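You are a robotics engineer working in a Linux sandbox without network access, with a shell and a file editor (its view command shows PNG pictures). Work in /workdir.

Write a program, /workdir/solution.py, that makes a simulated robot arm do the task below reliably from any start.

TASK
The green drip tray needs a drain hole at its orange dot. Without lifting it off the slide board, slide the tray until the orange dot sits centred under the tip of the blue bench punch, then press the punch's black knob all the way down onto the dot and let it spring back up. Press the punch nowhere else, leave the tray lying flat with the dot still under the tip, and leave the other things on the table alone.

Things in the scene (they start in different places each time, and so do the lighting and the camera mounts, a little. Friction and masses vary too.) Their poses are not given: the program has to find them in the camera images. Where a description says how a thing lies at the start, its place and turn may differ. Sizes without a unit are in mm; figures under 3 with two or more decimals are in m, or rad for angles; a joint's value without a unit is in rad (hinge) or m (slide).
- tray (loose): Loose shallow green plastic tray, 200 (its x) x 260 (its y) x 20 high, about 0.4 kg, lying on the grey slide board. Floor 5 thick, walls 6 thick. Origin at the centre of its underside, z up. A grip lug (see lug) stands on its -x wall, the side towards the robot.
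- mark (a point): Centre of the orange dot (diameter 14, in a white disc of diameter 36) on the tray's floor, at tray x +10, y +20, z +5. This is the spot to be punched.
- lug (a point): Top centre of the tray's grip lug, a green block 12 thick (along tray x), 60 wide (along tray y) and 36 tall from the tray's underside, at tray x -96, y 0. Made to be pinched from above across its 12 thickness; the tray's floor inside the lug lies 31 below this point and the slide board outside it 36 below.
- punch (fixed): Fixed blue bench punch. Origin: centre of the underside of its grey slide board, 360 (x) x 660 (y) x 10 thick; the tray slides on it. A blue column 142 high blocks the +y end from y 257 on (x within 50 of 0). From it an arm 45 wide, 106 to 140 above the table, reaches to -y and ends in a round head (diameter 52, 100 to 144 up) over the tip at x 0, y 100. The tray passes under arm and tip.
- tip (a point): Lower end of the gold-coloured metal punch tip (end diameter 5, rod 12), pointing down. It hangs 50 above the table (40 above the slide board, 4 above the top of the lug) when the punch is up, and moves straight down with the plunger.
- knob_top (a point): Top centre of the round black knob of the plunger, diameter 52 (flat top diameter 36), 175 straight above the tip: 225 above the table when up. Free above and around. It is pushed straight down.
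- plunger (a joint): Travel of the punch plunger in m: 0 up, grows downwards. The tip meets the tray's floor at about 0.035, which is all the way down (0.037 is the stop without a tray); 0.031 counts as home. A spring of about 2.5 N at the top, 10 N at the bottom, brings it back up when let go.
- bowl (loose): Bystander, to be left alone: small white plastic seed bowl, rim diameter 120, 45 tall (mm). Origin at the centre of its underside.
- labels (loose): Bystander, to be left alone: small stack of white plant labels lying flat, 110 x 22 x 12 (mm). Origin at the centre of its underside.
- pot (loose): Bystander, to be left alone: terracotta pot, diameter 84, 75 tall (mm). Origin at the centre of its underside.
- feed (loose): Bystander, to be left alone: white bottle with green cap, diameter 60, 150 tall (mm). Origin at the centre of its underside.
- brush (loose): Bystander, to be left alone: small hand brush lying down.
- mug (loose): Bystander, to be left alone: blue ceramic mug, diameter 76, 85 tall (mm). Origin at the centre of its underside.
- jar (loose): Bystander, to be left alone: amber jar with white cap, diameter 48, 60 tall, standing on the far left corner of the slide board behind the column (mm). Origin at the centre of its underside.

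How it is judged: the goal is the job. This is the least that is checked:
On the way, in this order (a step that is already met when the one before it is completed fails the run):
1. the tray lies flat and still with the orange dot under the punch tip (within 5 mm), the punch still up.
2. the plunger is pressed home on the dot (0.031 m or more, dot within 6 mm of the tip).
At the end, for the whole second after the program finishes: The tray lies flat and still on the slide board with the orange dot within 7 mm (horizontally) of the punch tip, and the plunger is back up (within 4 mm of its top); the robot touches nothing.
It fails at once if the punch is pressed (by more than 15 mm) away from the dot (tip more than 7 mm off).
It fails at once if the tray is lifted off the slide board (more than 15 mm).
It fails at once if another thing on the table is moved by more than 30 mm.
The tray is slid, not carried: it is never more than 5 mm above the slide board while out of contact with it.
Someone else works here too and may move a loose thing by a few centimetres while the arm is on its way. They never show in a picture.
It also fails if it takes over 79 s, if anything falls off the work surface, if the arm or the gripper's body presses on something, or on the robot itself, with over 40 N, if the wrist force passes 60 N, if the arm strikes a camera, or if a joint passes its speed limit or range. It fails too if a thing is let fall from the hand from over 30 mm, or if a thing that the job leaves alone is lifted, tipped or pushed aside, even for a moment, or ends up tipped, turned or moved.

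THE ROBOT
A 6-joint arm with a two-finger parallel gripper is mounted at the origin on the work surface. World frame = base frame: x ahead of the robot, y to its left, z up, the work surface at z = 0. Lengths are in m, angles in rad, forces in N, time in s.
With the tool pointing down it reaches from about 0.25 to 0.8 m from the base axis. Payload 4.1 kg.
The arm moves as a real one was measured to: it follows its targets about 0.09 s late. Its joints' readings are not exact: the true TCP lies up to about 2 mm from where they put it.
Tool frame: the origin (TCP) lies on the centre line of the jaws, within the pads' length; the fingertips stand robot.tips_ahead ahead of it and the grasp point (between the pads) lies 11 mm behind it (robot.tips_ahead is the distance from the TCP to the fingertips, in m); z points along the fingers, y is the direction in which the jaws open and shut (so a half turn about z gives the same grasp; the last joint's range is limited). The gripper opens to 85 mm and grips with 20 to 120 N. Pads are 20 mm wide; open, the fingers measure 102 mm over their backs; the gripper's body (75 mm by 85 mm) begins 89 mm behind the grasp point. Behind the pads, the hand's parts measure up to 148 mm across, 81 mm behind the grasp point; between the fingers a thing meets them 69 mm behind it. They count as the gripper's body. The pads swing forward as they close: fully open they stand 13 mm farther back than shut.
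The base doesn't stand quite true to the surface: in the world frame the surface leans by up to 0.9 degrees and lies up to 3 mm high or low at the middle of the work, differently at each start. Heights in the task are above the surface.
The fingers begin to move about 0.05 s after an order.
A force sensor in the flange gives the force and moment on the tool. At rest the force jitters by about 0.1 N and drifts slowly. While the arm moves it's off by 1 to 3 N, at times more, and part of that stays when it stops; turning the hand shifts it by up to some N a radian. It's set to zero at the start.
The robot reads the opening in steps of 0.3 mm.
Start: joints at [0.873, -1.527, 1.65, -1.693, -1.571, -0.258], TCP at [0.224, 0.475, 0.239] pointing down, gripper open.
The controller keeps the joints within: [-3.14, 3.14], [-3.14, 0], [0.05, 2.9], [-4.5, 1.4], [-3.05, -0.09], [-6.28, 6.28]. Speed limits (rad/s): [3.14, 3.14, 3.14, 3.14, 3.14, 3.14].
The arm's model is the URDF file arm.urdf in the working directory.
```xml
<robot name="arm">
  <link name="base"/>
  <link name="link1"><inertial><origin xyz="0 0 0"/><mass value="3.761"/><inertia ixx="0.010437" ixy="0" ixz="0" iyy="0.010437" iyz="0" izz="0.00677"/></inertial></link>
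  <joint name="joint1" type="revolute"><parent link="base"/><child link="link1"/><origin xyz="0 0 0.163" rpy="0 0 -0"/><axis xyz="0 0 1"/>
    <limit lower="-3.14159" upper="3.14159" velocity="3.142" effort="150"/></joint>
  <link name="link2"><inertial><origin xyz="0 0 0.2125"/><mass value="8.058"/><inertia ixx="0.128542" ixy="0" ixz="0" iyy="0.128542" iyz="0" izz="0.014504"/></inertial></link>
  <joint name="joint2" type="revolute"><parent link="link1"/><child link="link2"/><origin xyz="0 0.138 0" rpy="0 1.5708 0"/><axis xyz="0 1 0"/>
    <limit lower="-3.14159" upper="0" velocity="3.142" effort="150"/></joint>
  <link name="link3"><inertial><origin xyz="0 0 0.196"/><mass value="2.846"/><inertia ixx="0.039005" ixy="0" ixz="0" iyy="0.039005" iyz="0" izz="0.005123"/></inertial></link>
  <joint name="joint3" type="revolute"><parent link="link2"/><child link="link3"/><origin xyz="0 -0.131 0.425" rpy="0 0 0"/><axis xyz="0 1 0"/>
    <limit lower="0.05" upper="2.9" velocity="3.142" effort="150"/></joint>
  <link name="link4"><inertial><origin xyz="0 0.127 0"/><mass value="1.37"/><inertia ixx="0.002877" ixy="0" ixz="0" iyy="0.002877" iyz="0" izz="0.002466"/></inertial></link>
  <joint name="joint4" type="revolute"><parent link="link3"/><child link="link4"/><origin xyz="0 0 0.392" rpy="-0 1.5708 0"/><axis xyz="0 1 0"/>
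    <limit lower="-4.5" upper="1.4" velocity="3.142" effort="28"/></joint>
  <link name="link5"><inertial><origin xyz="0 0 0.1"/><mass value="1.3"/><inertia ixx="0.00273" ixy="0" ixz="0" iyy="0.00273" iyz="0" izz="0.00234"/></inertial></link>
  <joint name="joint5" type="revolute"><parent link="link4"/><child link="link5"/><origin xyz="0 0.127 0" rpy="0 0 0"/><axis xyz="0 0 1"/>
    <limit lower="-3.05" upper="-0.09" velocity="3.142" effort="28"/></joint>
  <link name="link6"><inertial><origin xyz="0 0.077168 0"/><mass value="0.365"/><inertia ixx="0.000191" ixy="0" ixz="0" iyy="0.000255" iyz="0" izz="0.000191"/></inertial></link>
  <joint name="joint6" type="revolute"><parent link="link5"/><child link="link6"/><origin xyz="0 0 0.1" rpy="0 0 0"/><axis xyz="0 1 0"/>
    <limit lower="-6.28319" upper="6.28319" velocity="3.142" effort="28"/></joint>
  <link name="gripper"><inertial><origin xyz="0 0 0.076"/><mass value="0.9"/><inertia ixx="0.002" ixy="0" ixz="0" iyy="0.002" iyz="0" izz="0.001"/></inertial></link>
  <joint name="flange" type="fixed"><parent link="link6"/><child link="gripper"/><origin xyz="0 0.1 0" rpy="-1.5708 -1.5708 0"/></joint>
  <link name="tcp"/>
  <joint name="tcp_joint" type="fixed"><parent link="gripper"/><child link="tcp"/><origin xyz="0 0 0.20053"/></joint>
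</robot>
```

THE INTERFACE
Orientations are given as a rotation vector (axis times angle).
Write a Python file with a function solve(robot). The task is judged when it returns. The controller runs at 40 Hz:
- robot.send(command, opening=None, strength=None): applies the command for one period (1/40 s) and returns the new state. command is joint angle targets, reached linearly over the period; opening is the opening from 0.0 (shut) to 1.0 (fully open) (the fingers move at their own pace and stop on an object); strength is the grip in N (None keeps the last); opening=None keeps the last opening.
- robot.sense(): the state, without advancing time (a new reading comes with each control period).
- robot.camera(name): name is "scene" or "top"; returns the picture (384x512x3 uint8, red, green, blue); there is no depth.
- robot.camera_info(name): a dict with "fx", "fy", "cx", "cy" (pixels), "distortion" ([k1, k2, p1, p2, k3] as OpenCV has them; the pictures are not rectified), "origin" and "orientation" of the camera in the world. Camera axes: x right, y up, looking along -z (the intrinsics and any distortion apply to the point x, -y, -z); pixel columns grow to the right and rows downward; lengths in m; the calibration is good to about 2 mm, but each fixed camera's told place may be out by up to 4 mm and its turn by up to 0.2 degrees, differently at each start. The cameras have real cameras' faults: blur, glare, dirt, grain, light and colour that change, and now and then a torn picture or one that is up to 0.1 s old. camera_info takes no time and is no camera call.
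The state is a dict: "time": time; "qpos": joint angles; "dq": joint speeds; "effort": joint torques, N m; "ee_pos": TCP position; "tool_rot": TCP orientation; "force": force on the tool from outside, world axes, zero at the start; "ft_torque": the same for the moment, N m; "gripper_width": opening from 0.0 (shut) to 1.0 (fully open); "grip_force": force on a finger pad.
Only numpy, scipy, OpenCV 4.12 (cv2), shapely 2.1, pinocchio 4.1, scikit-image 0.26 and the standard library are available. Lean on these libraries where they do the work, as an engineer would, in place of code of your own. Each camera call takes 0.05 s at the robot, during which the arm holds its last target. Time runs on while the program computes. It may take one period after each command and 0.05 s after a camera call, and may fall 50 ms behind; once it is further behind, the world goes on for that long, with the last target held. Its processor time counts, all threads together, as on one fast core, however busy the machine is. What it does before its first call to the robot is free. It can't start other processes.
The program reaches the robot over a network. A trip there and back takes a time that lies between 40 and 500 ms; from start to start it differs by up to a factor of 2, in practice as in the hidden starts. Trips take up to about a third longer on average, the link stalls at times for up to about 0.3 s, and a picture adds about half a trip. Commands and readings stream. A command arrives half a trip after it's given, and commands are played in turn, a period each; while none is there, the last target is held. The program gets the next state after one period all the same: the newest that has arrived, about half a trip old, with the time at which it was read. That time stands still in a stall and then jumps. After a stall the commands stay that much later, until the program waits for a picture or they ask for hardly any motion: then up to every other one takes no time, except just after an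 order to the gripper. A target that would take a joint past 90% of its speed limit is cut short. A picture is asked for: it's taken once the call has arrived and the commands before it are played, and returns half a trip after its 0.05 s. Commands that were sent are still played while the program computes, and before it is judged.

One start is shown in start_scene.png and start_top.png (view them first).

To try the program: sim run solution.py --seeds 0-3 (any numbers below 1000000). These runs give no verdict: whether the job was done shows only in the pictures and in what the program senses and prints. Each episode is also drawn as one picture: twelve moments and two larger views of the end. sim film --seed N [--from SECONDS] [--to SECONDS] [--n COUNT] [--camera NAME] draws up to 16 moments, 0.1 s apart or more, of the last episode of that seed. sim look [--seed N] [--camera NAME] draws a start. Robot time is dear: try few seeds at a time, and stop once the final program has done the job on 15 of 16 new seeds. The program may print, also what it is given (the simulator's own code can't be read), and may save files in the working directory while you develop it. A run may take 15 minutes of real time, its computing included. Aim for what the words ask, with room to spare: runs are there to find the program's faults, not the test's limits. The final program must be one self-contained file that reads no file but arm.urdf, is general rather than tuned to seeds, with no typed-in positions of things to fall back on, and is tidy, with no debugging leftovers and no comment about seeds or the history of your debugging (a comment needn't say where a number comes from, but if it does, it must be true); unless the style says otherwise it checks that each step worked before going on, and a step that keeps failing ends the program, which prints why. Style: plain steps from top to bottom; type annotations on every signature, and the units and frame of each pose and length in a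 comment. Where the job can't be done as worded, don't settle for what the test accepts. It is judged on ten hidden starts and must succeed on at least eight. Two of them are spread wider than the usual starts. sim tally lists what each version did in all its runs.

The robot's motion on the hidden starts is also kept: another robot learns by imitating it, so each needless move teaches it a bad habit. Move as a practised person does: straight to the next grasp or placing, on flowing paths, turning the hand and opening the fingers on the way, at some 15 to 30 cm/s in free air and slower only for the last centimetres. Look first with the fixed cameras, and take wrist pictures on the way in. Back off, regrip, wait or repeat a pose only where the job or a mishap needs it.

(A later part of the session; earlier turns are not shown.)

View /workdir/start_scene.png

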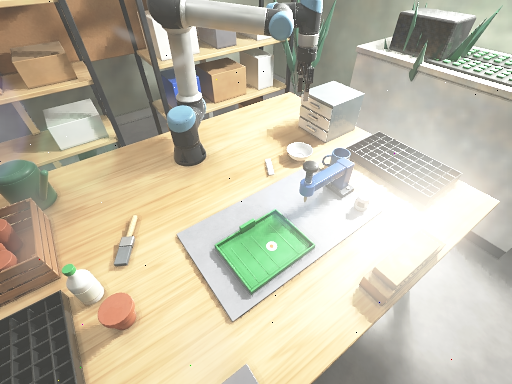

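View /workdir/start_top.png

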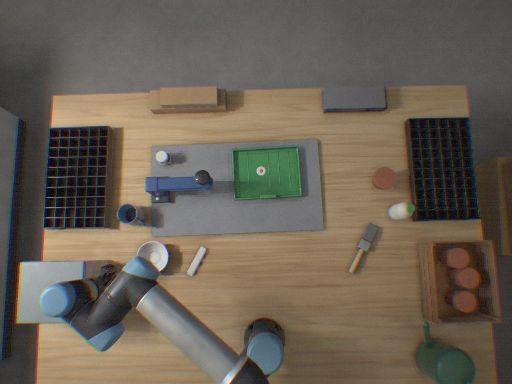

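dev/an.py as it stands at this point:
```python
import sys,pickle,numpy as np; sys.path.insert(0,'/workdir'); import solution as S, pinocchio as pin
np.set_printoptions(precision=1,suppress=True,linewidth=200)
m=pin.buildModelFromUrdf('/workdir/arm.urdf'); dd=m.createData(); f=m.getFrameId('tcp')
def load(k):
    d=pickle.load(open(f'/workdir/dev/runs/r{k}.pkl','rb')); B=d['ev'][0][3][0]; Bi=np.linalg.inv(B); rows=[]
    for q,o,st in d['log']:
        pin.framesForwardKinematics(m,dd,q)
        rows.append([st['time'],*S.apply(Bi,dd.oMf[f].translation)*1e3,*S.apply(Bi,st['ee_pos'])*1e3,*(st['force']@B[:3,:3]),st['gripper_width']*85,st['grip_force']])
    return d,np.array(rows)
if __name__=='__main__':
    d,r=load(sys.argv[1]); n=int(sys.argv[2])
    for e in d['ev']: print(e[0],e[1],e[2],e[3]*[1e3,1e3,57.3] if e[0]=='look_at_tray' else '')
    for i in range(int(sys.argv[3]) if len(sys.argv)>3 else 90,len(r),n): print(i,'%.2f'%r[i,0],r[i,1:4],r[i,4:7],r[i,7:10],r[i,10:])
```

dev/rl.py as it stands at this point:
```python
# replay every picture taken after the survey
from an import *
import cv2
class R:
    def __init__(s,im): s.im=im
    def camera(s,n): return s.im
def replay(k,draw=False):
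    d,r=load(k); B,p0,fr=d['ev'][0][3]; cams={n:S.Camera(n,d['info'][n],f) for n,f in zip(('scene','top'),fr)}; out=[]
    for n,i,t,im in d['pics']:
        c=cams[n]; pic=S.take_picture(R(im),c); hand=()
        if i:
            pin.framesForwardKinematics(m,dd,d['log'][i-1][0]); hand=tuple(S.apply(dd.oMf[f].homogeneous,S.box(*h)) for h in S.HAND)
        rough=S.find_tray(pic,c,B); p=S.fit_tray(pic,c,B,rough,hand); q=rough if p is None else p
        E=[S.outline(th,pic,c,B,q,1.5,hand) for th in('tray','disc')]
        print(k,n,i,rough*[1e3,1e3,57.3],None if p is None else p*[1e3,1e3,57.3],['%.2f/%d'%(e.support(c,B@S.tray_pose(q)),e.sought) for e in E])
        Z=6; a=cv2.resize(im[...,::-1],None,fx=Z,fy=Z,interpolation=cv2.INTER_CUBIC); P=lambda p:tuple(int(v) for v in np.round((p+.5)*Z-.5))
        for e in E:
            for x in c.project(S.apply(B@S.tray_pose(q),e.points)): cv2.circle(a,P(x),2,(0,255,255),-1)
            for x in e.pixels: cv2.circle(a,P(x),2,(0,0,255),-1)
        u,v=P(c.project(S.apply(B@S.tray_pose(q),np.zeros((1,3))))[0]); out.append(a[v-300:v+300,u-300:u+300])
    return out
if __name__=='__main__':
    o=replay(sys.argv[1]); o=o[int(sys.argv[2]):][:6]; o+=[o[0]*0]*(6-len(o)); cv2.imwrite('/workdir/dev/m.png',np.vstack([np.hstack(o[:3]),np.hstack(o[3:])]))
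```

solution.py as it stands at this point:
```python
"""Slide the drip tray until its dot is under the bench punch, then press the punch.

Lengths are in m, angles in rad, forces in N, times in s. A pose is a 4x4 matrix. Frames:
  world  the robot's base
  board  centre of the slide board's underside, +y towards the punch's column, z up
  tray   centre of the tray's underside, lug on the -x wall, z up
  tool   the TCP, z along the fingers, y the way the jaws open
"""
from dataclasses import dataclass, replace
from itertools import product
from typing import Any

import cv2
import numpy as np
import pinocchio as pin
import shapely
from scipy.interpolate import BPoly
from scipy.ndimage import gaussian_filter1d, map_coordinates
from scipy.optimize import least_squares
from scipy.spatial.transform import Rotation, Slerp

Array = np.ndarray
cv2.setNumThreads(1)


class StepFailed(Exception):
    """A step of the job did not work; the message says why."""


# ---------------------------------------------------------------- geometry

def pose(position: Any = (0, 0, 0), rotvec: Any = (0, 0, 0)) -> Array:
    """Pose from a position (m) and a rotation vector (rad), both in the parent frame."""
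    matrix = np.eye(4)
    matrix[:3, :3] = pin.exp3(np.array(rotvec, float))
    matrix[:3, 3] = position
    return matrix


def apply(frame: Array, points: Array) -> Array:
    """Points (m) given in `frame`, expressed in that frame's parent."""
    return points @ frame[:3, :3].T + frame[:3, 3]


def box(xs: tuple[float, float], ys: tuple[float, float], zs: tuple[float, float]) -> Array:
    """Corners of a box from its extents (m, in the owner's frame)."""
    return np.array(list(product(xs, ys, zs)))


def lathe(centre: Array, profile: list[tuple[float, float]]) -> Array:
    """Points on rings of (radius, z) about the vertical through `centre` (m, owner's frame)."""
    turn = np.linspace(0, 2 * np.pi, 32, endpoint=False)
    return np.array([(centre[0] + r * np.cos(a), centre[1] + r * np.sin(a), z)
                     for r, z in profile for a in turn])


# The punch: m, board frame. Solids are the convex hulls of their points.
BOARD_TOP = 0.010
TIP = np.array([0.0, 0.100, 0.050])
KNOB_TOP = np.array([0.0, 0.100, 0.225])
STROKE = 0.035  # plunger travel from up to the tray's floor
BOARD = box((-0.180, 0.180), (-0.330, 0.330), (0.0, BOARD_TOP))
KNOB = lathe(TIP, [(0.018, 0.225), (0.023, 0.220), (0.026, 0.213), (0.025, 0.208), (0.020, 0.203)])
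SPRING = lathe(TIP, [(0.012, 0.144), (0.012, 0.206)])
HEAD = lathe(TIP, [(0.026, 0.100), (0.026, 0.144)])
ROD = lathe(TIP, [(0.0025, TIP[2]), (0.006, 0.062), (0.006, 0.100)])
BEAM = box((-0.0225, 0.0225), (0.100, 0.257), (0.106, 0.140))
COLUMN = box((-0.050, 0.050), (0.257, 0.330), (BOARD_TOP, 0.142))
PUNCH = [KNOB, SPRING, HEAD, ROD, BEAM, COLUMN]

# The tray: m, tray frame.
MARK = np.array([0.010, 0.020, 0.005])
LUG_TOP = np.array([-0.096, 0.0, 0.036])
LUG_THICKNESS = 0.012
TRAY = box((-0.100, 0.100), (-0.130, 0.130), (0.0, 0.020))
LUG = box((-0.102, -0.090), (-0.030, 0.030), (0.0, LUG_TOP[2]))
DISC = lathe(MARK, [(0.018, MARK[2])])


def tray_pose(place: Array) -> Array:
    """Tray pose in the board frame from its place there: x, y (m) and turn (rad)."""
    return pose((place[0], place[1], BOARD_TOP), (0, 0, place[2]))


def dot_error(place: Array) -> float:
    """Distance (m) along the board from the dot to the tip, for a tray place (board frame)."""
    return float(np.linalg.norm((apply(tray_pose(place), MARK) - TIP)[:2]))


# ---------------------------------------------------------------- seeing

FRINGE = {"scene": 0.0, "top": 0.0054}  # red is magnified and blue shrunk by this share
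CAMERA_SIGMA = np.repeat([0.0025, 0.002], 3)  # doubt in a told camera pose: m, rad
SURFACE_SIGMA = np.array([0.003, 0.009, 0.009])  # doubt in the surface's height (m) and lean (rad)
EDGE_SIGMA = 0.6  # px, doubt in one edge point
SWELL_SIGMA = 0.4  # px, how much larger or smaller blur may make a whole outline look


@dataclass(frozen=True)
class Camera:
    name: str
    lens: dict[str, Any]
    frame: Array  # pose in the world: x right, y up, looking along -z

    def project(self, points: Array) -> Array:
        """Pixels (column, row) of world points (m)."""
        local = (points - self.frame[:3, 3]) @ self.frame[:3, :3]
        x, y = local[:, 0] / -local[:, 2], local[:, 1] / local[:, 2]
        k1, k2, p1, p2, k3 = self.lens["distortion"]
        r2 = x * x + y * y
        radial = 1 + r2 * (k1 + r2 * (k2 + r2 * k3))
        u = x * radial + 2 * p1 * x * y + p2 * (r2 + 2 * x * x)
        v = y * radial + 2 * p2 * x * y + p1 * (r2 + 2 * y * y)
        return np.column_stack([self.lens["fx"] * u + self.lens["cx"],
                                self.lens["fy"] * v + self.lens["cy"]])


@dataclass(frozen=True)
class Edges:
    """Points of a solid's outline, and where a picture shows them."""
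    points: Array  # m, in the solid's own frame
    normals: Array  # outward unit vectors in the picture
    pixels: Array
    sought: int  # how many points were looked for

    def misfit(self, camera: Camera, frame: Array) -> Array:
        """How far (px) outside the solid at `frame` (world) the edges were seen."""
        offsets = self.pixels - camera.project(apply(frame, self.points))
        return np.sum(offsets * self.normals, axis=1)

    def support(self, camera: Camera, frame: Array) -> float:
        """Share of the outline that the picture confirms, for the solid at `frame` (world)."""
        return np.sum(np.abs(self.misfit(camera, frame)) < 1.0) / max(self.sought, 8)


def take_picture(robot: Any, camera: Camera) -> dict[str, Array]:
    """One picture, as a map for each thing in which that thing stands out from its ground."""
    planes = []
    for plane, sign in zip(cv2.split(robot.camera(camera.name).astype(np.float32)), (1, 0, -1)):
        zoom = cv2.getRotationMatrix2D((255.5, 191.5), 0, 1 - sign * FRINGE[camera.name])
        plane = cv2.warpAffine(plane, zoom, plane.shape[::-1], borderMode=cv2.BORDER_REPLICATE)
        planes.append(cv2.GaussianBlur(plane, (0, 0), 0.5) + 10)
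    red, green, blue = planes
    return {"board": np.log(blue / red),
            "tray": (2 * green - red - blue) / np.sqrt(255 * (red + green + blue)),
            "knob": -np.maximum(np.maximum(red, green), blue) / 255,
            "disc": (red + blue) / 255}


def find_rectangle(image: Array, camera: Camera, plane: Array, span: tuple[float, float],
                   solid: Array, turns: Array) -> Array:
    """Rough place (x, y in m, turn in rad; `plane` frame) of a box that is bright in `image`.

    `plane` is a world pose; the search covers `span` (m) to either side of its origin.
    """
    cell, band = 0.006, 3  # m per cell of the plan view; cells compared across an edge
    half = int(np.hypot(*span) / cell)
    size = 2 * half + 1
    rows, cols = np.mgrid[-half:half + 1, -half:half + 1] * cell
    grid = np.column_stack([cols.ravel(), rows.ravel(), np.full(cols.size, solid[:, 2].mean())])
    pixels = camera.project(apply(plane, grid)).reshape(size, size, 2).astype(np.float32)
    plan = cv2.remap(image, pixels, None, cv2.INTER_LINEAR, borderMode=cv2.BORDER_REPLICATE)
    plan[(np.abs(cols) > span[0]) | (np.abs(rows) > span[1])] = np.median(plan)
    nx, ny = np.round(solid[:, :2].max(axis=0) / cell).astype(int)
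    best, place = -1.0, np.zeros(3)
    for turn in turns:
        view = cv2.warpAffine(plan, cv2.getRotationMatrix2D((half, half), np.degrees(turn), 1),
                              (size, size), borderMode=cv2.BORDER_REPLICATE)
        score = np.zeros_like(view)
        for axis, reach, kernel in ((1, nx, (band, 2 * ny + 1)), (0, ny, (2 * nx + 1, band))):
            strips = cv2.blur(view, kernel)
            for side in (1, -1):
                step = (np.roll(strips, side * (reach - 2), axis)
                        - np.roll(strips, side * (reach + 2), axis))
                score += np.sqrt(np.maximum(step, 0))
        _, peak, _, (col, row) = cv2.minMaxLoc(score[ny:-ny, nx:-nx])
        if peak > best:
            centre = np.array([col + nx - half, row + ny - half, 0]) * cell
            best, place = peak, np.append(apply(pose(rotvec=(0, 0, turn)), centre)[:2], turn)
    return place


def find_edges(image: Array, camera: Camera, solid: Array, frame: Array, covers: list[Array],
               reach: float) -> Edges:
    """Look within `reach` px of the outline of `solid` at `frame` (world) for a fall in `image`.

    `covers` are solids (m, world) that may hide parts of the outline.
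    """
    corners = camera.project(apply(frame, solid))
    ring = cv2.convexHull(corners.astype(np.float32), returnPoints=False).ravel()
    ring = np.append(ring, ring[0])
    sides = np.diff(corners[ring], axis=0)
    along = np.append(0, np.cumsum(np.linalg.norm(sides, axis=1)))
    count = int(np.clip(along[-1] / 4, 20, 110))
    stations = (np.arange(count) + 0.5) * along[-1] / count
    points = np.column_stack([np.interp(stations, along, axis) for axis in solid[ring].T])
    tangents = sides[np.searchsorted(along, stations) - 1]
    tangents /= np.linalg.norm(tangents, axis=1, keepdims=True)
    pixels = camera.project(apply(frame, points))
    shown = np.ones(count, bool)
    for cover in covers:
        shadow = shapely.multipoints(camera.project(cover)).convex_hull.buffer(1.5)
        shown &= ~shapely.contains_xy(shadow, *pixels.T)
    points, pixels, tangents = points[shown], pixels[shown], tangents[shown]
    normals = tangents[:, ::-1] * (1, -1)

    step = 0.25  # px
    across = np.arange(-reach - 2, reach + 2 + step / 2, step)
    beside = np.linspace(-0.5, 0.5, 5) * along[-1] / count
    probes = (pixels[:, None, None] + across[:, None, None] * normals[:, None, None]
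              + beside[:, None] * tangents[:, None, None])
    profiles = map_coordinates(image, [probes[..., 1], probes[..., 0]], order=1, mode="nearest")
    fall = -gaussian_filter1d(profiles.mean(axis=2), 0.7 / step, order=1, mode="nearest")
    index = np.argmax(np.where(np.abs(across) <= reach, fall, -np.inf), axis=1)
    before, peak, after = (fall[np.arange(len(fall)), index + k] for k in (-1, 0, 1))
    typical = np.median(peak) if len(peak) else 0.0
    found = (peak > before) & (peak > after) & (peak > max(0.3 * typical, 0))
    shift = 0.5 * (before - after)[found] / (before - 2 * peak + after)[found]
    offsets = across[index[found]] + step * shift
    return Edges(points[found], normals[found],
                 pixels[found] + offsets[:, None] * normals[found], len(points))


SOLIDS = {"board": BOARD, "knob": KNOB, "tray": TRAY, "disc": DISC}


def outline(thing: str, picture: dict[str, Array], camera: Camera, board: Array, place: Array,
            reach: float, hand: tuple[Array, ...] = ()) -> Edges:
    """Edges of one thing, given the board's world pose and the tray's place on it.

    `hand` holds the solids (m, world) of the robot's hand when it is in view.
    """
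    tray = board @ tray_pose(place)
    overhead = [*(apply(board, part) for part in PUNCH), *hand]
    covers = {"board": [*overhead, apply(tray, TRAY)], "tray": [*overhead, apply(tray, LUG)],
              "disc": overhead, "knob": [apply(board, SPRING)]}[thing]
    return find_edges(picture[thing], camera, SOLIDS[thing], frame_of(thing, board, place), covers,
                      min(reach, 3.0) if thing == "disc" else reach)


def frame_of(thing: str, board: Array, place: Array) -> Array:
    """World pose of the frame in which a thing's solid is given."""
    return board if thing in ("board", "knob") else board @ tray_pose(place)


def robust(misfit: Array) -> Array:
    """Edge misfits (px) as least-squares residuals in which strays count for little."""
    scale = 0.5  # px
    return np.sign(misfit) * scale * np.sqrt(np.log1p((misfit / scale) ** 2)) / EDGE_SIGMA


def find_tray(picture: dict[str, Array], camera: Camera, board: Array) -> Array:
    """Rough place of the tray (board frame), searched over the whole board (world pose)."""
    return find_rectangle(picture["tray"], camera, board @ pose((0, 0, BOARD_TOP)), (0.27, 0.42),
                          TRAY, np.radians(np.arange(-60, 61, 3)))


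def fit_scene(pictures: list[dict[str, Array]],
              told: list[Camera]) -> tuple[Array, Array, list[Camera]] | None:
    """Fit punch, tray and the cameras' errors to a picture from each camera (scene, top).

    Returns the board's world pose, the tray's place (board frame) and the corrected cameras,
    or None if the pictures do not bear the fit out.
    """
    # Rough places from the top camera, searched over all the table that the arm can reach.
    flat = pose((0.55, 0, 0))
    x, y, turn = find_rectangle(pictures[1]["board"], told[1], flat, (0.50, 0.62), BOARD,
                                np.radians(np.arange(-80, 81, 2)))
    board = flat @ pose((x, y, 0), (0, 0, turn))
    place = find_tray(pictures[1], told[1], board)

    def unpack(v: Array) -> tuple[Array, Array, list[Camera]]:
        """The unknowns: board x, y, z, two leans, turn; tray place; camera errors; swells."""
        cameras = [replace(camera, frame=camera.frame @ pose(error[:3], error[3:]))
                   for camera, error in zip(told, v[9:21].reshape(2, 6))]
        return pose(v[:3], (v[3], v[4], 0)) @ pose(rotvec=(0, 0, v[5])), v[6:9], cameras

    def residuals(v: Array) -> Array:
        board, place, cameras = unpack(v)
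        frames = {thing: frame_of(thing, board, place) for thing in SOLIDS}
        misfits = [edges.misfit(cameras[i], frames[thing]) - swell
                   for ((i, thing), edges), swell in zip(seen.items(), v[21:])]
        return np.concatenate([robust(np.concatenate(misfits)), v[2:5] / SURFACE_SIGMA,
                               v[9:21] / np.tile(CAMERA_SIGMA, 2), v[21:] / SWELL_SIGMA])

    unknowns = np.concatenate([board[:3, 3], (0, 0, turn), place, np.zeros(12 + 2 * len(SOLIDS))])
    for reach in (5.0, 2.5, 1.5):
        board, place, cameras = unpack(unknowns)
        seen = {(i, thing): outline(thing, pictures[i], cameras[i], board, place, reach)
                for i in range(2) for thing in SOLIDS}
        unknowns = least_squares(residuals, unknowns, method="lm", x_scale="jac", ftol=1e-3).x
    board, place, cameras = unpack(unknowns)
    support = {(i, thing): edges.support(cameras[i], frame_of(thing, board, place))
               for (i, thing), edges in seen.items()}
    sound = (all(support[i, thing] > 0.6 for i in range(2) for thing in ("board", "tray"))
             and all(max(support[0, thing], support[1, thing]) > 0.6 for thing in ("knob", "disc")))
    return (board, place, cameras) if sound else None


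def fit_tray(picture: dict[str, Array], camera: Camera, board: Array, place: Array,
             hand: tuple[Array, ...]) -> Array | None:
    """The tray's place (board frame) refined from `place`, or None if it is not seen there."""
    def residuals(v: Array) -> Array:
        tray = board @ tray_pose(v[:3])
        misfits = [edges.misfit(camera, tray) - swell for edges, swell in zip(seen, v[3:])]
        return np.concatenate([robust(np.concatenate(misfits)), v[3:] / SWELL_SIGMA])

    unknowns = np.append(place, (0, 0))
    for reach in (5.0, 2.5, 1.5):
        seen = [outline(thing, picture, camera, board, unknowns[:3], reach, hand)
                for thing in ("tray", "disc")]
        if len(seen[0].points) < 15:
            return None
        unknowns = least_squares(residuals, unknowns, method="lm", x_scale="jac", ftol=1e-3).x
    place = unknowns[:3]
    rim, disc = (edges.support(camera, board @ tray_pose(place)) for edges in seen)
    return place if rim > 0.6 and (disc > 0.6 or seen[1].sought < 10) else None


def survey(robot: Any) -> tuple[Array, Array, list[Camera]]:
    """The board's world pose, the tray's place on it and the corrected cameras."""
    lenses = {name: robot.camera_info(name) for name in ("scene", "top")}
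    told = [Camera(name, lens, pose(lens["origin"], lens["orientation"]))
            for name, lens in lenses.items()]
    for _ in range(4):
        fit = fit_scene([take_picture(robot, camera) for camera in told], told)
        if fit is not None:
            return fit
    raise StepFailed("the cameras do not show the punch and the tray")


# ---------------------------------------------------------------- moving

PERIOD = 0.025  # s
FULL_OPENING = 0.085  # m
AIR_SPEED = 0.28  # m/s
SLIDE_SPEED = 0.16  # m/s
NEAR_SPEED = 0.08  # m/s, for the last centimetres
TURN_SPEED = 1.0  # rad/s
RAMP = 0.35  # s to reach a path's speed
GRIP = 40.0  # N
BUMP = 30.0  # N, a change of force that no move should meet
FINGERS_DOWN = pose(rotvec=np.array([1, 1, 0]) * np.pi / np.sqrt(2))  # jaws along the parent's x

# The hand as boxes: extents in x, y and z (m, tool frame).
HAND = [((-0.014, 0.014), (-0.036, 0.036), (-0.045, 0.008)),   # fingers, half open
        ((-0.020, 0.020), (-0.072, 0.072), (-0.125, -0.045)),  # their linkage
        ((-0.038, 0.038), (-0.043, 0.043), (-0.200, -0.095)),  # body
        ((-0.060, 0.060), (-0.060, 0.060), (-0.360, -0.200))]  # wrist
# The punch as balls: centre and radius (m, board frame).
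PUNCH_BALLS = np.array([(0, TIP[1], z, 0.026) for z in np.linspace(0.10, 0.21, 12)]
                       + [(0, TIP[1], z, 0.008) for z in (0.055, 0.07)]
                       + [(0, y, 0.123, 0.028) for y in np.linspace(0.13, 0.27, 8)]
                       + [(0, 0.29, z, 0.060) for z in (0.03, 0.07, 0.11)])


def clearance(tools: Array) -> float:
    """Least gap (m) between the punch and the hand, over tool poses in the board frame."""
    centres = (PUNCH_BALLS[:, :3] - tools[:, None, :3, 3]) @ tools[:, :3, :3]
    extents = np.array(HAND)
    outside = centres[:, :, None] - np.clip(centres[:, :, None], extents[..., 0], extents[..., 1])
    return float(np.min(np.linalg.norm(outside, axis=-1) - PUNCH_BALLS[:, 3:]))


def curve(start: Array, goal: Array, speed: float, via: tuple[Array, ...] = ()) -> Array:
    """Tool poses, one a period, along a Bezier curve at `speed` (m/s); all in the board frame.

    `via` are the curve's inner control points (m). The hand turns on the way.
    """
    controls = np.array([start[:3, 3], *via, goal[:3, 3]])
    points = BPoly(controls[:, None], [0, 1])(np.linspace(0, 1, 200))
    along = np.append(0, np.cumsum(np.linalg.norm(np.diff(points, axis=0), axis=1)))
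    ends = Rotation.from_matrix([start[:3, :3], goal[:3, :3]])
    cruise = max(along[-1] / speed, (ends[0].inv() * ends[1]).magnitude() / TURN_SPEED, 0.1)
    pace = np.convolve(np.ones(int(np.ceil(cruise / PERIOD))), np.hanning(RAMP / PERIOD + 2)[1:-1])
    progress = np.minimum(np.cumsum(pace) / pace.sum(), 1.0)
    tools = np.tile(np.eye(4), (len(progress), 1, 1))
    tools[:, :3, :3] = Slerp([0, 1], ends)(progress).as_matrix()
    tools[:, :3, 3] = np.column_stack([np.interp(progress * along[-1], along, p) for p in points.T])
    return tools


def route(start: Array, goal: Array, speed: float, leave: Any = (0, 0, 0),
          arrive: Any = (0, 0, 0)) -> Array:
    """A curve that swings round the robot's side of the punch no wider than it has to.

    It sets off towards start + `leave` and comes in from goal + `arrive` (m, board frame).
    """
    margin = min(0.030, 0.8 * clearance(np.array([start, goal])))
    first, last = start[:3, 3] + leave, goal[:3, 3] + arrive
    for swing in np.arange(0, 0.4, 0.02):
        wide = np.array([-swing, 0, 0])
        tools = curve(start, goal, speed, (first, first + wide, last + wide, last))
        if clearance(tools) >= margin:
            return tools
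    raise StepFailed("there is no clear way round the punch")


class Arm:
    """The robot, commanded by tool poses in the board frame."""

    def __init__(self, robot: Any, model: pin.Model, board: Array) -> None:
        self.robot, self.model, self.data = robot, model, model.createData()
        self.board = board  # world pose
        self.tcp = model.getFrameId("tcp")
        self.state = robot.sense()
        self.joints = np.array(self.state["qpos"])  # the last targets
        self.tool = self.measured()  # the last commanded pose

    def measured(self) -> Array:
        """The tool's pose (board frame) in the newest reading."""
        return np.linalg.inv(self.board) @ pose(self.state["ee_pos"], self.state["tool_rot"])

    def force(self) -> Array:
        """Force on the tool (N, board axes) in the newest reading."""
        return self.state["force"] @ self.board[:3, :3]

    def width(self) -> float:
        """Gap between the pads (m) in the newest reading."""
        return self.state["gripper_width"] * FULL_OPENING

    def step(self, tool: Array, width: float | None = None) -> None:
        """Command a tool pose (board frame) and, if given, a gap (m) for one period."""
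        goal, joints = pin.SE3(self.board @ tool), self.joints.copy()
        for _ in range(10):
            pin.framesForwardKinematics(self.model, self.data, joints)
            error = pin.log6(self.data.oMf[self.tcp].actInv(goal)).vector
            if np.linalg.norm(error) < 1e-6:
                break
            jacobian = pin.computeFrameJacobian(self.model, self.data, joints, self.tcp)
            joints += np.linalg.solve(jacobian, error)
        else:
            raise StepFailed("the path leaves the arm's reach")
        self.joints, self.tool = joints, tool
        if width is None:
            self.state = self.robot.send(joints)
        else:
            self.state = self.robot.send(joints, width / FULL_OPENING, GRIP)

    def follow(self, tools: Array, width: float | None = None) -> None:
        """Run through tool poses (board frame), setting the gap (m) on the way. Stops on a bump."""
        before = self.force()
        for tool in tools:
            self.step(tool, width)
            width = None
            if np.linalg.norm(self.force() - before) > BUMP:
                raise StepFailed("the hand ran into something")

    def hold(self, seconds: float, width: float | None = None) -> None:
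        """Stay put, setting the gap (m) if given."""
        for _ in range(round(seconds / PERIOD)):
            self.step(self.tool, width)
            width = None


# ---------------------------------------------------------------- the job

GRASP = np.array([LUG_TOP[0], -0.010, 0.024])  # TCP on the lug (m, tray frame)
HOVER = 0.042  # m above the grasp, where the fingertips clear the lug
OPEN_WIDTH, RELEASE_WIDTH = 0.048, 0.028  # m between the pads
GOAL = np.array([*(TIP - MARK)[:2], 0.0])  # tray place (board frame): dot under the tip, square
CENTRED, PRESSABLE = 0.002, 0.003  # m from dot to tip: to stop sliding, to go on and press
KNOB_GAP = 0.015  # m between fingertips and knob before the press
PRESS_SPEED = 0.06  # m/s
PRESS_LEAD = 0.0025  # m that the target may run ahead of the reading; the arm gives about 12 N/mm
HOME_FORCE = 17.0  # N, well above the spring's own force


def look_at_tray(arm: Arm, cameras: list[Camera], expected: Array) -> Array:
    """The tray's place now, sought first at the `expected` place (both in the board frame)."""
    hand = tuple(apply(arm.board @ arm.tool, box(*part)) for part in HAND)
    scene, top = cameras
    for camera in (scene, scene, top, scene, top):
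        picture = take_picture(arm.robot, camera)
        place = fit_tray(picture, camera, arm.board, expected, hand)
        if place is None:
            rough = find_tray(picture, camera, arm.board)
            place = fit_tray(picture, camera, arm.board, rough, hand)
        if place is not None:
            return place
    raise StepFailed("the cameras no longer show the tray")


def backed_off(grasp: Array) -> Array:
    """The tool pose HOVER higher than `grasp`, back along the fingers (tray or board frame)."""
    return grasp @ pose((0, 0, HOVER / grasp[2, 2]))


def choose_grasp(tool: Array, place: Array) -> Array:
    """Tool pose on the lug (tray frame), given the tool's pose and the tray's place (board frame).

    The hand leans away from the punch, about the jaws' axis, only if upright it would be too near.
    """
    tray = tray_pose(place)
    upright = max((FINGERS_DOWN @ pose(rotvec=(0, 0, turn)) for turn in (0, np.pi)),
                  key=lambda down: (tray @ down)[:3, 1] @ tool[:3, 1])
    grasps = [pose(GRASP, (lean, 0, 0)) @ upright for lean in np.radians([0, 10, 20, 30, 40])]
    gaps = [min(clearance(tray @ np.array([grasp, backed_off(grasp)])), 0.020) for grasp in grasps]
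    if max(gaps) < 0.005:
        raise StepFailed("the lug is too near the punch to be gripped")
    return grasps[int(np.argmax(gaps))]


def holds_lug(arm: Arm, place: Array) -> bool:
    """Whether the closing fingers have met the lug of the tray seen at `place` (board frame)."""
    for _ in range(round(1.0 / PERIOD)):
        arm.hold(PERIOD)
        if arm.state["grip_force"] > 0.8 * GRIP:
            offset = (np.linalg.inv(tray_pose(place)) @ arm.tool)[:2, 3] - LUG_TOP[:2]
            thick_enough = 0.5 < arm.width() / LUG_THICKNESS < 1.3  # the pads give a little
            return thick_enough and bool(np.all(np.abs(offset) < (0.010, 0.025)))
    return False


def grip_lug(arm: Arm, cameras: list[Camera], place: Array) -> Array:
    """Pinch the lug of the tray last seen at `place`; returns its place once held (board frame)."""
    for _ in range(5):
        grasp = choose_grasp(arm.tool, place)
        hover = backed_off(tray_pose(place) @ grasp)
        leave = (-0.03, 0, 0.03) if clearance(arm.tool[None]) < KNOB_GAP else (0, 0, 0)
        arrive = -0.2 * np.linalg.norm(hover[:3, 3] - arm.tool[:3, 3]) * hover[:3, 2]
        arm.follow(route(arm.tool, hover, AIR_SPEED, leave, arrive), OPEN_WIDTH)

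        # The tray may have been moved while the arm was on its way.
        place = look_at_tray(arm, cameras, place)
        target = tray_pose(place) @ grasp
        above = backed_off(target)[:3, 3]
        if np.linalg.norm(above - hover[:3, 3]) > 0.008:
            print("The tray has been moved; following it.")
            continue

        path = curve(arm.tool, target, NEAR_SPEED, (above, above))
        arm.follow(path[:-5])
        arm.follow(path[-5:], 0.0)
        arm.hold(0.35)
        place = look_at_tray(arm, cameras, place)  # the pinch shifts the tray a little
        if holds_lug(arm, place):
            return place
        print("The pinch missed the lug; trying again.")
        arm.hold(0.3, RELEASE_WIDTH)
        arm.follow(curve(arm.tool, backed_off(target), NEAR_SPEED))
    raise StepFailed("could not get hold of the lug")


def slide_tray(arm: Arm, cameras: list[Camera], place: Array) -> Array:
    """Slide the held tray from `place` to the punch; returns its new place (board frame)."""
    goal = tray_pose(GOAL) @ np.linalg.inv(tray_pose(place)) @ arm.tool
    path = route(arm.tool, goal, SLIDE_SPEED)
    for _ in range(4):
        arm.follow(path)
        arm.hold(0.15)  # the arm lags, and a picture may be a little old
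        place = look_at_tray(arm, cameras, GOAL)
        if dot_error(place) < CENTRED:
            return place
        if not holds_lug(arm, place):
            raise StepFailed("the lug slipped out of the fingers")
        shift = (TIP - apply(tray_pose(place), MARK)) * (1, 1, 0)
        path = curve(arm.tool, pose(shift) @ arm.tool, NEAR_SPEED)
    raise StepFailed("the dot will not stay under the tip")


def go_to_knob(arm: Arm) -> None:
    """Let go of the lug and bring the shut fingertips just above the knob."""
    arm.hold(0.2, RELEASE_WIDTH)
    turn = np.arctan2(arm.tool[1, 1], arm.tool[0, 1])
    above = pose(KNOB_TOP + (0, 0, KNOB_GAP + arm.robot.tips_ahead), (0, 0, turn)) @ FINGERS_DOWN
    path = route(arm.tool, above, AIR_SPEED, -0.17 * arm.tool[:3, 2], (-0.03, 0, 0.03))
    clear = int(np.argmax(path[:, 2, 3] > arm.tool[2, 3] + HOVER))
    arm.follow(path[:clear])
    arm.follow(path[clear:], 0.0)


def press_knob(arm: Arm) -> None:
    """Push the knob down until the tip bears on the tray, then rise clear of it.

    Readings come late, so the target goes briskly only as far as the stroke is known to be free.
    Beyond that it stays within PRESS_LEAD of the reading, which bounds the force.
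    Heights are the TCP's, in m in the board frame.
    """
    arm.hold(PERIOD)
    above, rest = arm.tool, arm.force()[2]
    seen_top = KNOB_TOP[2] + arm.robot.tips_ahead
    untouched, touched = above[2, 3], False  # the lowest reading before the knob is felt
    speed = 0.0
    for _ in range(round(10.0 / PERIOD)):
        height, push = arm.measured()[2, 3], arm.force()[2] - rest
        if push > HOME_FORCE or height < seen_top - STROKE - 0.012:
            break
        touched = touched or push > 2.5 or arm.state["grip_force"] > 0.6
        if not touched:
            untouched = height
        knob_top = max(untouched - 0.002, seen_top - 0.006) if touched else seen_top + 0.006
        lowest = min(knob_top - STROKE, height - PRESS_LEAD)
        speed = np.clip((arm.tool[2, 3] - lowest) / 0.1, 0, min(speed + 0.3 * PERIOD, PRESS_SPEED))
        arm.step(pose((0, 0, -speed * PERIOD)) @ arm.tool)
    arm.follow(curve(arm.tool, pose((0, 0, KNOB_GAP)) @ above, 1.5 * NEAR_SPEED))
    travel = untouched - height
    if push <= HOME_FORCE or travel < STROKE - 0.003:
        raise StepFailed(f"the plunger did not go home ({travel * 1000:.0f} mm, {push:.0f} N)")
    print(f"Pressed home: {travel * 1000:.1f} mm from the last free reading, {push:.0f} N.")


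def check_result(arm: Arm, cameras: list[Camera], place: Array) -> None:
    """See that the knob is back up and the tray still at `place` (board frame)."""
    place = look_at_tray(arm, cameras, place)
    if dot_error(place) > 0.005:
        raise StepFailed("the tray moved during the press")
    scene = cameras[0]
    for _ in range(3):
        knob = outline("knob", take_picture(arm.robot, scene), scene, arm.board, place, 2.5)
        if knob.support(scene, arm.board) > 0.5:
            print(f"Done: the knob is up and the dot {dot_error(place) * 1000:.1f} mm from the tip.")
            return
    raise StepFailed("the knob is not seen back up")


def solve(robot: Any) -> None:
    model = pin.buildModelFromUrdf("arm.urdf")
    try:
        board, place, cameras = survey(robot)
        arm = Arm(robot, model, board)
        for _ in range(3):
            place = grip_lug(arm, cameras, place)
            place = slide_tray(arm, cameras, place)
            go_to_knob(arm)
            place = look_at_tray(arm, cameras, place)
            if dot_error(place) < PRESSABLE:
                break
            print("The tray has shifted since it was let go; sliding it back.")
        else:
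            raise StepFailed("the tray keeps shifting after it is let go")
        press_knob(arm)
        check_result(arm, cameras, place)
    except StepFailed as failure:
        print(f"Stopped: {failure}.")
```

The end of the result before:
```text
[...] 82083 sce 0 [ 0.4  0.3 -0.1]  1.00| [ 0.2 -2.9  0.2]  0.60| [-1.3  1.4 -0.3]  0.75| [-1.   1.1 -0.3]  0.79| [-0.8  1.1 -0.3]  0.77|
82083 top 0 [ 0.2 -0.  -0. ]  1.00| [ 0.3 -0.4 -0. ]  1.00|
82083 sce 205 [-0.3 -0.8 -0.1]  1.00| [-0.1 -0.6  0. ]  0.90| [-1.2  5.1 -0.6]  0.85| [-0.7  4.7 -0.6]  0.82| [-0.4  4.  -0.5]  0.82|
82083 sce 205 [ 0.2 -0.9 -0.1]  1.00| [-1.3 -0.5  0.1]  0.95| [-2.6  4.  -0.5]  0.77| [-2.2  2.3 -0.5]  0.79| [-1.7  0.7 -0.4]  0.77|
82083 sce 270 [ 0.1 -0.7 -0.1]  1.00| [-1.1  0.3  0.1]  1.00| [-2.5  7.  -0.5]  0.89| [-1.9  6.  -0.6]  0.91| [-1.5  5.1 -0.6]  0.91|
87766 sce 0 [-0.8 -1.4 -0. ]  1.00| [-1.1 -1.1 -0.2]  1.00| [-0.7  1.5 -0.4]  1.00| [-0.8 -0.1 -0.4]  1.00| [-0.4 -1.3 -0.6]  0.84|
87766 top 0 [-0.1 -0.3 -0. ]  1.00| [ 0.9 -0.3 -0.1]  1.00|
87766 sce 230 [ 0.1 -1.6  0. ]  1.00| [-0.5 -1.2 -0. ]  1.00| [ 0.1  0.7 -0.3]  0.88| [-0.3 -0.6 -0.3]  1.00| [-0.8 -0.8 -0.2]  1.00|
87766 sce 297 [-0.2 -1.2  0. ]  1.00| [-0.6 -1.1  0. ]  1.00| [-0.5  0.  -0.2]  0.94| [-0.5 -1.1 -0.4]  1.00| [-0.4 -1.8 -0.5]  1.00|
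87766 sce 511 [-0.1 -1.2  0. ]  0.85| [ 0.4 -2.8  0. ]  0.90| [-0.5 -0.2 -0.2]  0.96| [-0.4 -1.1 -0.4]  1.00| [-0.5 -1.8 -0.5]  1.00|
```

```bash
cd /workdir/dev; cat > tear.py <<'E'
import pickle,glob,cv2,numpy as np
ims=[]
for f in glob.glob('c?.pkl'):
    d=pickle.load(open(f,'rb')); ims+=[(f,c,i,x) for c in('scene','top') for i,x in enumerate(d[c])]
for f in glob.glob('runs/*.pkl'):
    d=pickle.load(open(f,'rb')); ims+=[(f,p[0],i,p[3]) for i,p in enumerate(d['pics'])]
ims+=[(f,'',0,cv2.imread(f)) for f in glob.glob('look/*')]
o=[]
for f,c,i,x in ims:
    g=cv2.blur(x.astype('f4').mean(2),(3,1)); e=np.array([np.abs(g[1:,30:-30]-np.roll(g,s,1)[:-1,30:-30]).mean(1) for s in range(-25,26)])
    ratio=e[25]/e.min(0); spike=e[25][1:-1]/np.maximum(e[25][:-2],e[25][2:]); r=spike.argmax()+1
    o.append((round(float(spike.max()),2),int(r),int(e[:,r].argmin()-25),round(float(ratio.max()),2),f,c,i))
print(len(o)); [print(x) for x in sorted(o)[::-1][:8]]
E
python3 tear.py
```

```text
173
(2.95, 117, 0, 1.18, 'runs/r39303.pkl', 'top', 1)
(2.95, 117, 0, 1.17, 'look/top_104.png', '', 0)
(2.24, 121, 2, 1.19, 'look/top_123.png', '', 0)
(2.19, 262, 0, 1.93, 'look/top_102.png', '', 0)
(2.13, 257, 0, 1.09, 'look/top_119.png', '', 0)
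(2.05, 227, 0, 1.19, 'look/top_117.png', '', 0)
(2.03, 155, 0, 1.11, 'runs/r82083.pkl', 'top', 1)
(1.99, 155, 0, 1.17, 'look/top_128.png', '', 0)
```

```bash
cd /workdir; sed -i 's/print(len(o)); .*/print(len(o)); [print(x) for x in sorted(o,key=lambda x:-x[3])[:6]]/' dev/tear.py; (cd dev; python3 tear.py)
python3 - <<'E'
s=open('solution.py').read()
def rep(a,b):
    global s
    assert s.count(a)==1,a
    s=s.replace(a,b)
rep('DISC = lathe(MARK, [(0.018, MARK[2])])\n','DISC = lathe(MARK, [(0.018, MARK[2])])\nDOT = lathe(MARK, [(0.007, MARK[2])])\n')
rep('''EDGE_SIGMA = 0.6  # px, doubt in one edge point
''','')
rep('''whole outline look

''','''whole outline look
REACHES = (5.0, 2.5, 1.5)  # px to either side of an outline searched in each round of a fit


@dataclass(frozen=True)
class Thing:
    """Something whose outline is fitted to the pictures."""
    name: str
    solid: Array  # m, in the tray frame if on_tray, else in the board frame
    on_tray: bool
    reach: float  # px, the widest search that will not catch another edge
    sigma: float  # px, doubt in one edge point

    def frame(self, board: Array, place: Array) -> Array:
        """World pose of the solid's frame, from the board's world pose and the tray's place."""
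        return board @ tray_pose(place) if self.on_tray else board


THINGS = [Thing("board", BOARD, False, 5.0, 0.6), Thing("knob", KNOB, False, 5.0, 0.6),
          Thing("tray", TRAY, True, 5.0, 0.7), Thing("disc", DISC, True, 2.5, 0.35),
          Thing("dot", DOT, True, 1.5, 0.6)]

''')
a=s.index('@dataclass(frozen=True)\nclass Edges'); b=s.index('def take_picture')
s=s[:a]+'''@dataclass(frozen=True)
class Edges:
    """Points of a thing's outline, and where a picture shows them."""
    thing: Thing
    points: Array  # m, in the frame of the thing's solid
    normals: Array  # outward unit vectors in the picture
    pixels: Array
    sought: int  # how many points were looked for

    def misfit(self, camera: Camera, board: Array, place: Array) -> Array:
        """How far (px) the edges lie outside the thing, for a board pose (world) and tray place."""
        expected = camera.project(apply(self.thing.frame(board, place), self.points))
        return np.sum((self.pixels - expected) * self.normals, axis=1)

    def residuals(self, camera: Camera, board: Array, place: Array, swell: float) -> Array:
        """The misfits less `swell` (px), as least-squares residuals that discount strays."""
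        misfit = self.misfit(camera, board, place) - swell
        return np.sign(misfit) * 0.5 * np.sqrt(np.log1p((misfit / 0.5) ** 2)) / self.thing.sigma

    def support(self, camera: Camera, board: Array, place: Array, swell: float) -> float:
        """Share of the outline that the picture confirms."""
        near = np.abs(self.misfit(camera, board, place) - swell) < 1.0
        return float(np.sum(near) / max(self.sought, 10))


'''+s[b:]
rep('''            "disc": (red + blue) / 255}''','''            "disc": (red + blue) / 255,
            "dot": (red - green) / 255}''')
a=s.index('def find_edges'); b=s.index('    corners = camera.project(apply(frame, solid))')
s=s[:a]+'''def find_tray(picture: dict[str, Array], camera: Camera, board: Array) -> Array:
    """Rough place of the tray (board frame), searched over the whole board (world pose)."""
    return find_rectangle(picture["tray"], camera, board @ pose((0, 0, BOARD_TOP)), (0.27, 0.42),
                          TRAY, np.radians(np.arange(-60, 61, 3)))


def find_edges(thing: Thing, picture: dict[str, Array], camera: Camera, board: Array, place: Array,
               reach: float, hand: tuple[Array, ...] = ()) -> Edges:
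    """Edges within `reach` px of a thing's outline, for a board pose (world) and tray place.

    `hand` holds the solids (m, world) of the robot's hand when it may hide something.
    """
    solid, frame, tray = thing.solid, thing.frame(board, place), board @ tray_pose(place)
    overhead = [*(apply(board, part) for part in PUNCH), *hand]
    covers = {"board": [*overhead, apply(tray, TRAY)], "tray": [*overhead, apply(tray, LUG)],
              "knob": [apply(board, SPRING)]}.get(thing.name, overhead)

    # Stations evenly spread along the part of the outline that nothing covers.
'''+s[b:]
rep('''    step = 0.25  # px
''','''    # At each station, the steepest fall across the outline.
    step = 0.25  # px
''')
rep('''    profiles = map_coordinates(image, [probes[..., 1], probes[..., 0]], order=1, mode="nearest")''',
'''    profiles = map_coordinates(picture[thing.name], [probes[..., 1], probes[..., 0]], order=1,
                               mode="nearest")''')
rep('return Edges(points[found]','return Edges(thing, points[found]')
a=s.index('SOLIDS = {'); b=s.index('def survey')
s=s[:a]+'''def fit_scene(pictures: list[dict[str, Array]],
              told: list[Camera]) -> tuple[Array, Array, list[Camera]] | None:
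    """Fit punch, tray and the cameras' errors to a picture from each camera (scene, top).

    Returns the board's world pose, the tray's place (board frame) and the corrected cameras,
    or None if the pictures do not bear the fit out.
    """
    def unpack(v: Array) -> tuple[Array, Array, list[Camera], Array]:
        """The unknowns: board x, y, z, two leans, turn; tray place; camera errors; swells."""
        board = pose(v[:3], (v[3], v[4], 0)) @ pose(rotvec=(0, 0, v[5]))
        cameras = [replace(camera, frame=camera.frame @ pose(error[:3], error[3:]))
                   for camera, error in zip(told, v[9:21].reshape(2, 6))]
        return board, v[6:9], cameras, v[21:].reshape(2, -1)

    def residuals(v: Array) -> Array:
        board, place, cameras, swells = unpack(v)
        return np.concatenate(
            [edges.residuals(cameras[i], board, place, swells[i, k])
             for (i, k), edges in seen.items()]
            + [v[2:5] / SURFACE_SIGMA, v[9:21] / np.tile(CAMERA_SIGMA, 2), v[21:] / SWELL_SIGMA])

    # Rough places from the top camera, searched over all the table in front of the arm.
    table = pose((0.55, 0, 0))
    x, y, turn = find_rectangle(pictures[1]["board"], told[1], table, (0.50, 0.62), BOARD,
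                                np.radians(np.arange(-80, 81, 2)))
    board = table @ pose((x, y, 0), (0, 0, turn))
    place = find_tray(pictures[1], told[1], board)

    unknowns = np.concatenate([board[:3, 3], (0, 0, turn), place, np.zeros(12 + 2 * len(THINGS))])
    for reach in REACHES:
        board, place, cameras, _ = unpack(unknowns)
        seen = {(i, k): find_edges(thing, pictures[i], cameras[i], board, place, reach)
                for i in range(2) for k, thing in enumerate(THINGS) if reach <= thing.reach}
        unknowns = least_squares(residuals, unknowns, method="lm", x_scale="jac", ftol=1e-3).x

    board, place, cameras, swells = unpack(unknowns)
    support = {thing.name: [seen[i, k].support(cameras[i], board, place, swells[i, k])
                            for i in range(2)] for k, thing in enumerate(THINGS)}
    in_both = min(support["board"] + support["tray"]) > 0.4
    in_one = all(max(support[name]) > 0.6 for name in ("board", "knob", "tray"))
    return (board, place, cameras) if in_both and in_one else None


def fit_tray(picture: dict[str, Array], camera: Camera, board: Array, place: Array,
             hand: tuple[Array, ...]) -> Array | None:
    """The tray's place (board frame) refined from `place`, or None if it is not seen there."""
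    def residuals(v: Array) -> Array:
        return np.concatenate([edges.residuals(camera, board, v[:3], swell)
                               for edges, swell in zip(seen, v[3:])] + [v[3:] / SWELL_SIGMA])

    unknowns = np.append(place, np.zeros(3))
    for reach in REACHES:
        seen = [find_edges(thing, picture, camera, board, unknowns[:3], reach, hand)
                for thing in THINGS if thing.on_tray and reach <= thing.reach]
        if len(seen[0].points) < 15:
            return None
        unknowns = least_squares(residuals, unknowns, method="lm", x_scale="jac", ftol=1e-3).x

    # Glare may wash out the disc or the dot, and the punch hides both from above.
    place = unknowns[:3]
    rim, disc, dot = (edges.support(camera, board, place, swell)
                      for edges, swell in zip(seen, unknowns[3:]))
    return place if rim > 0.85 or (rim > 0.55 and max(disc, dot) > 0.7) else None


'''+s[b:]
rep('''    scene = cameras[0]
    for _ in range(3):
        knob = outline("knob", take_picture(arm.robot, scene), scene, arm.board, place, 2.5)
        if knob.support(scene, arm.board) > 0.5:
''','''    scene, knob = cameras[0], next(thing for thing in THINGS if thing.name == "knob")
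    for _ in range(3):
        edges = find_edges(knob, take_picture(arm.robot, scene), scene, arm.board, place, 2.5)
        if edges.support(scene, arm.board, place, 0.0) > 0.5:
''')
rep('''        knob_top = max(untouched - 0.002, seen_top - 0.006) if touched else seen_top + 0.006
''','''        felt_top = untouched - 0.002 if touched else np.inf
        knob_top = np.clip(felt_top, seen_top - 0.006, seen_top + 0.003)
''')
rep("CENTRED, PRESSABLE = 0.002, 0.003","CENTRED, PRESSABLE = 0.002, 0.0035")
open('solution.py','w').write(s)
E
cat > dev/rl.py <<'E'
from an import *
import cv2,glob,time
class R:
    def __init__(s,d,ims): s.d=d; s.ims=ims
    def camera(s,n): return s.ims[n]
    def camera_info(s,n): return s.d['info'][n]
for k in sys.argv[1:] or [f[6:-4] for f in sorted(glob.glob('runs/*'))]:
    d,r=load(k); t=time.process_time(); B,p0,cams=S.survey(R(d,{'scene':d['pics'][0][3],'top':d['pics'][1][3]})); t=time.process_time()-t; cams={c.name:c for c in cams}
    print(k,'t%.2f'%t,(B-d['ev'][0][3][0])[:3,3]*1e3,p0*[1e3,1e3,57.3])
    for n,i,t,im in d['pics'][2:]:
        c=cams[n]; pic=S.take_picture(R(d,{n:im}),c)
        pin.framesForwardKinematics(m,dd,d['log'][i-1][0]); hand=tuple(S.apply(dd.oMf[f].homogeneous,S.box(*h)) for h in S.HAND)
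        rough=S.find_tray(pic,c,B); p=S.fit_tray(pic,c,B,rough,hand)
        # wrong starts must be rejected or converge
        wrong=[]
        if p is not None:
            for dx in ([.012,0,0],[0,.012,0],[.03,0,0],[0,.03,0],[0,-.02,0],[-.02,0,.1],[0,0,.15],[.008,-.008,0],[0,-.008,0]):
                q=S.fit_tray(pic,c,B,p+dx,hand)
                if q is not None and np.abs(q-p)[:2].max()>.0012: wrong.append((dx,(q-p)[:2]*1e3))
        print('   ',n,i,None if p is None else np.r_[(S.apply(S.tray_pose(p),S.MARK)-S.TIP)[:2]*1e3,p[2]*57.3],wrong)
E
cd dev; OMP_NUM_THREADS=1 python3 rl.py
```

```text
173
(2.19, 262, 0, 1.93, 'look/top_102.png', '', 0)
(1.8, 228, 0, 1.84, 'look/top_124.png', '', 0)
(1.26, 348, -1, 1.81, 'look/scene_123.png', '', 0)
(1.48, 214, 0, 1.74, 'look/top_138.png', '', 0)
(1.44, 216, -1, 1.69, 'look/scene_120.png', '', 0)
(1.57, 21, 0, 1.66, 'runs/r62676.pkl', 'scene', 5)
39303 t0.27 [ 0.   0.  -0.1] [42.7 58.1  6.3]
    scene 101 [ 50.4 -20.9   6.2] []
    scene 151 [ 50.7 -21.3   5.8] []
    scene 189 [-0.8 -0.8 -0.1] []
    scene 255 [-0.8 -0.7 -0.1] []
    scene 355 [-0.7 -0.8 -0.1] []
    scene 355 [-0.8 -0.8 -0.1] []
62676 t0.28 [-0.2  0.2 -0.3] [-40.5  41.5  -5. ]
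    scene 88 [-28.7 -39.5  -5.1] []
    scene 137 [-31.6 -40.2  -5.6] []
    scene 169 [ 0.4 -1.5 -0.4] []
    scene 234 [ 0.3 -1.2 -0.3] []
    scene 346 [ 0.3 -1.2 -0.3] []
    scene 346 [ 0.3 -1.2 -0.3] []
67910 t0.27 [ 0.   0.  -0.1] [  35.6 -101.3  -17.9]
    scene 118 [  51.4 -185.3  -18.1] []
    scene 175 [  50.6 -185.4  -18.4] []
    scene 235 [ 1.2 -1.7 -0.3] []
    scene 258 [-0.   0.2 -0.3] []
    scene 325 [-0.3  0.3 -0.2] []
    scene 559 [-0.3  0.3 -0.2] []
    scene 599 [-0.3  0.3 -0.2] []
69228 t0.32 [ 0.2 -0.1  0.1] [-48.3 -31.5   7.5]
    scene 104 [ -41.5 -110.5    7.6] []
    scene 153 [ -39.5 -111.2    7.2] []
    scene 206 [-0.1 -0.3 -0.2] []
    scene 206 [-0.1 -0.3 -0.1] []
    top 206 [-0.7 -0.2 -0. ] []
    scene 271 [ 0.1 -0.6 -0.1] []
    scene 271 [ 0.  -0.5 -0.1] []
    top 271 None []
    scene 271 [ 0.  -0.5 -0.1] []
    top 271 None []
82083 t0.25 [-0.   0.  -0.1] [-27.5 -35.3  15.5]
    scene 100 [ -23. -113.   15.] []
    scene 149 [ -22.5 -114.1   14.5] []
    scene 205 [-0.4 -0.6 -1.1] []
    scene 205 [-0.4 -0.7 -1.3] []
    scene 270 [-0.6 -0.4 -0.5] []
    scene 270 [-1.  -0.8 -0.4] []
    top 270 None []
    scene 270 [-0.6 -0.7 -1.2] []
    scene 494 [-0.6 -0.9 -1.2] []
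    scene 494 [-0.6 -0.6 -0.7] []
87766 t0.30 [-0.   0.1 -0.4] [ 46.  -72.7  -2.4]
    scene 113 [  56.6 -153.2   -2.6] []
    scene 170 [  57.5 -154.1   -3. ] []
    scene 230 [-0.  -1.  -0.3] []
    scene 297 [-0.3 -0.7 -0.2] []
    scene 511 [-0.2 -1.  -0.2] []
    scene 551 [-0.3 -0.7 -0.2] []
```

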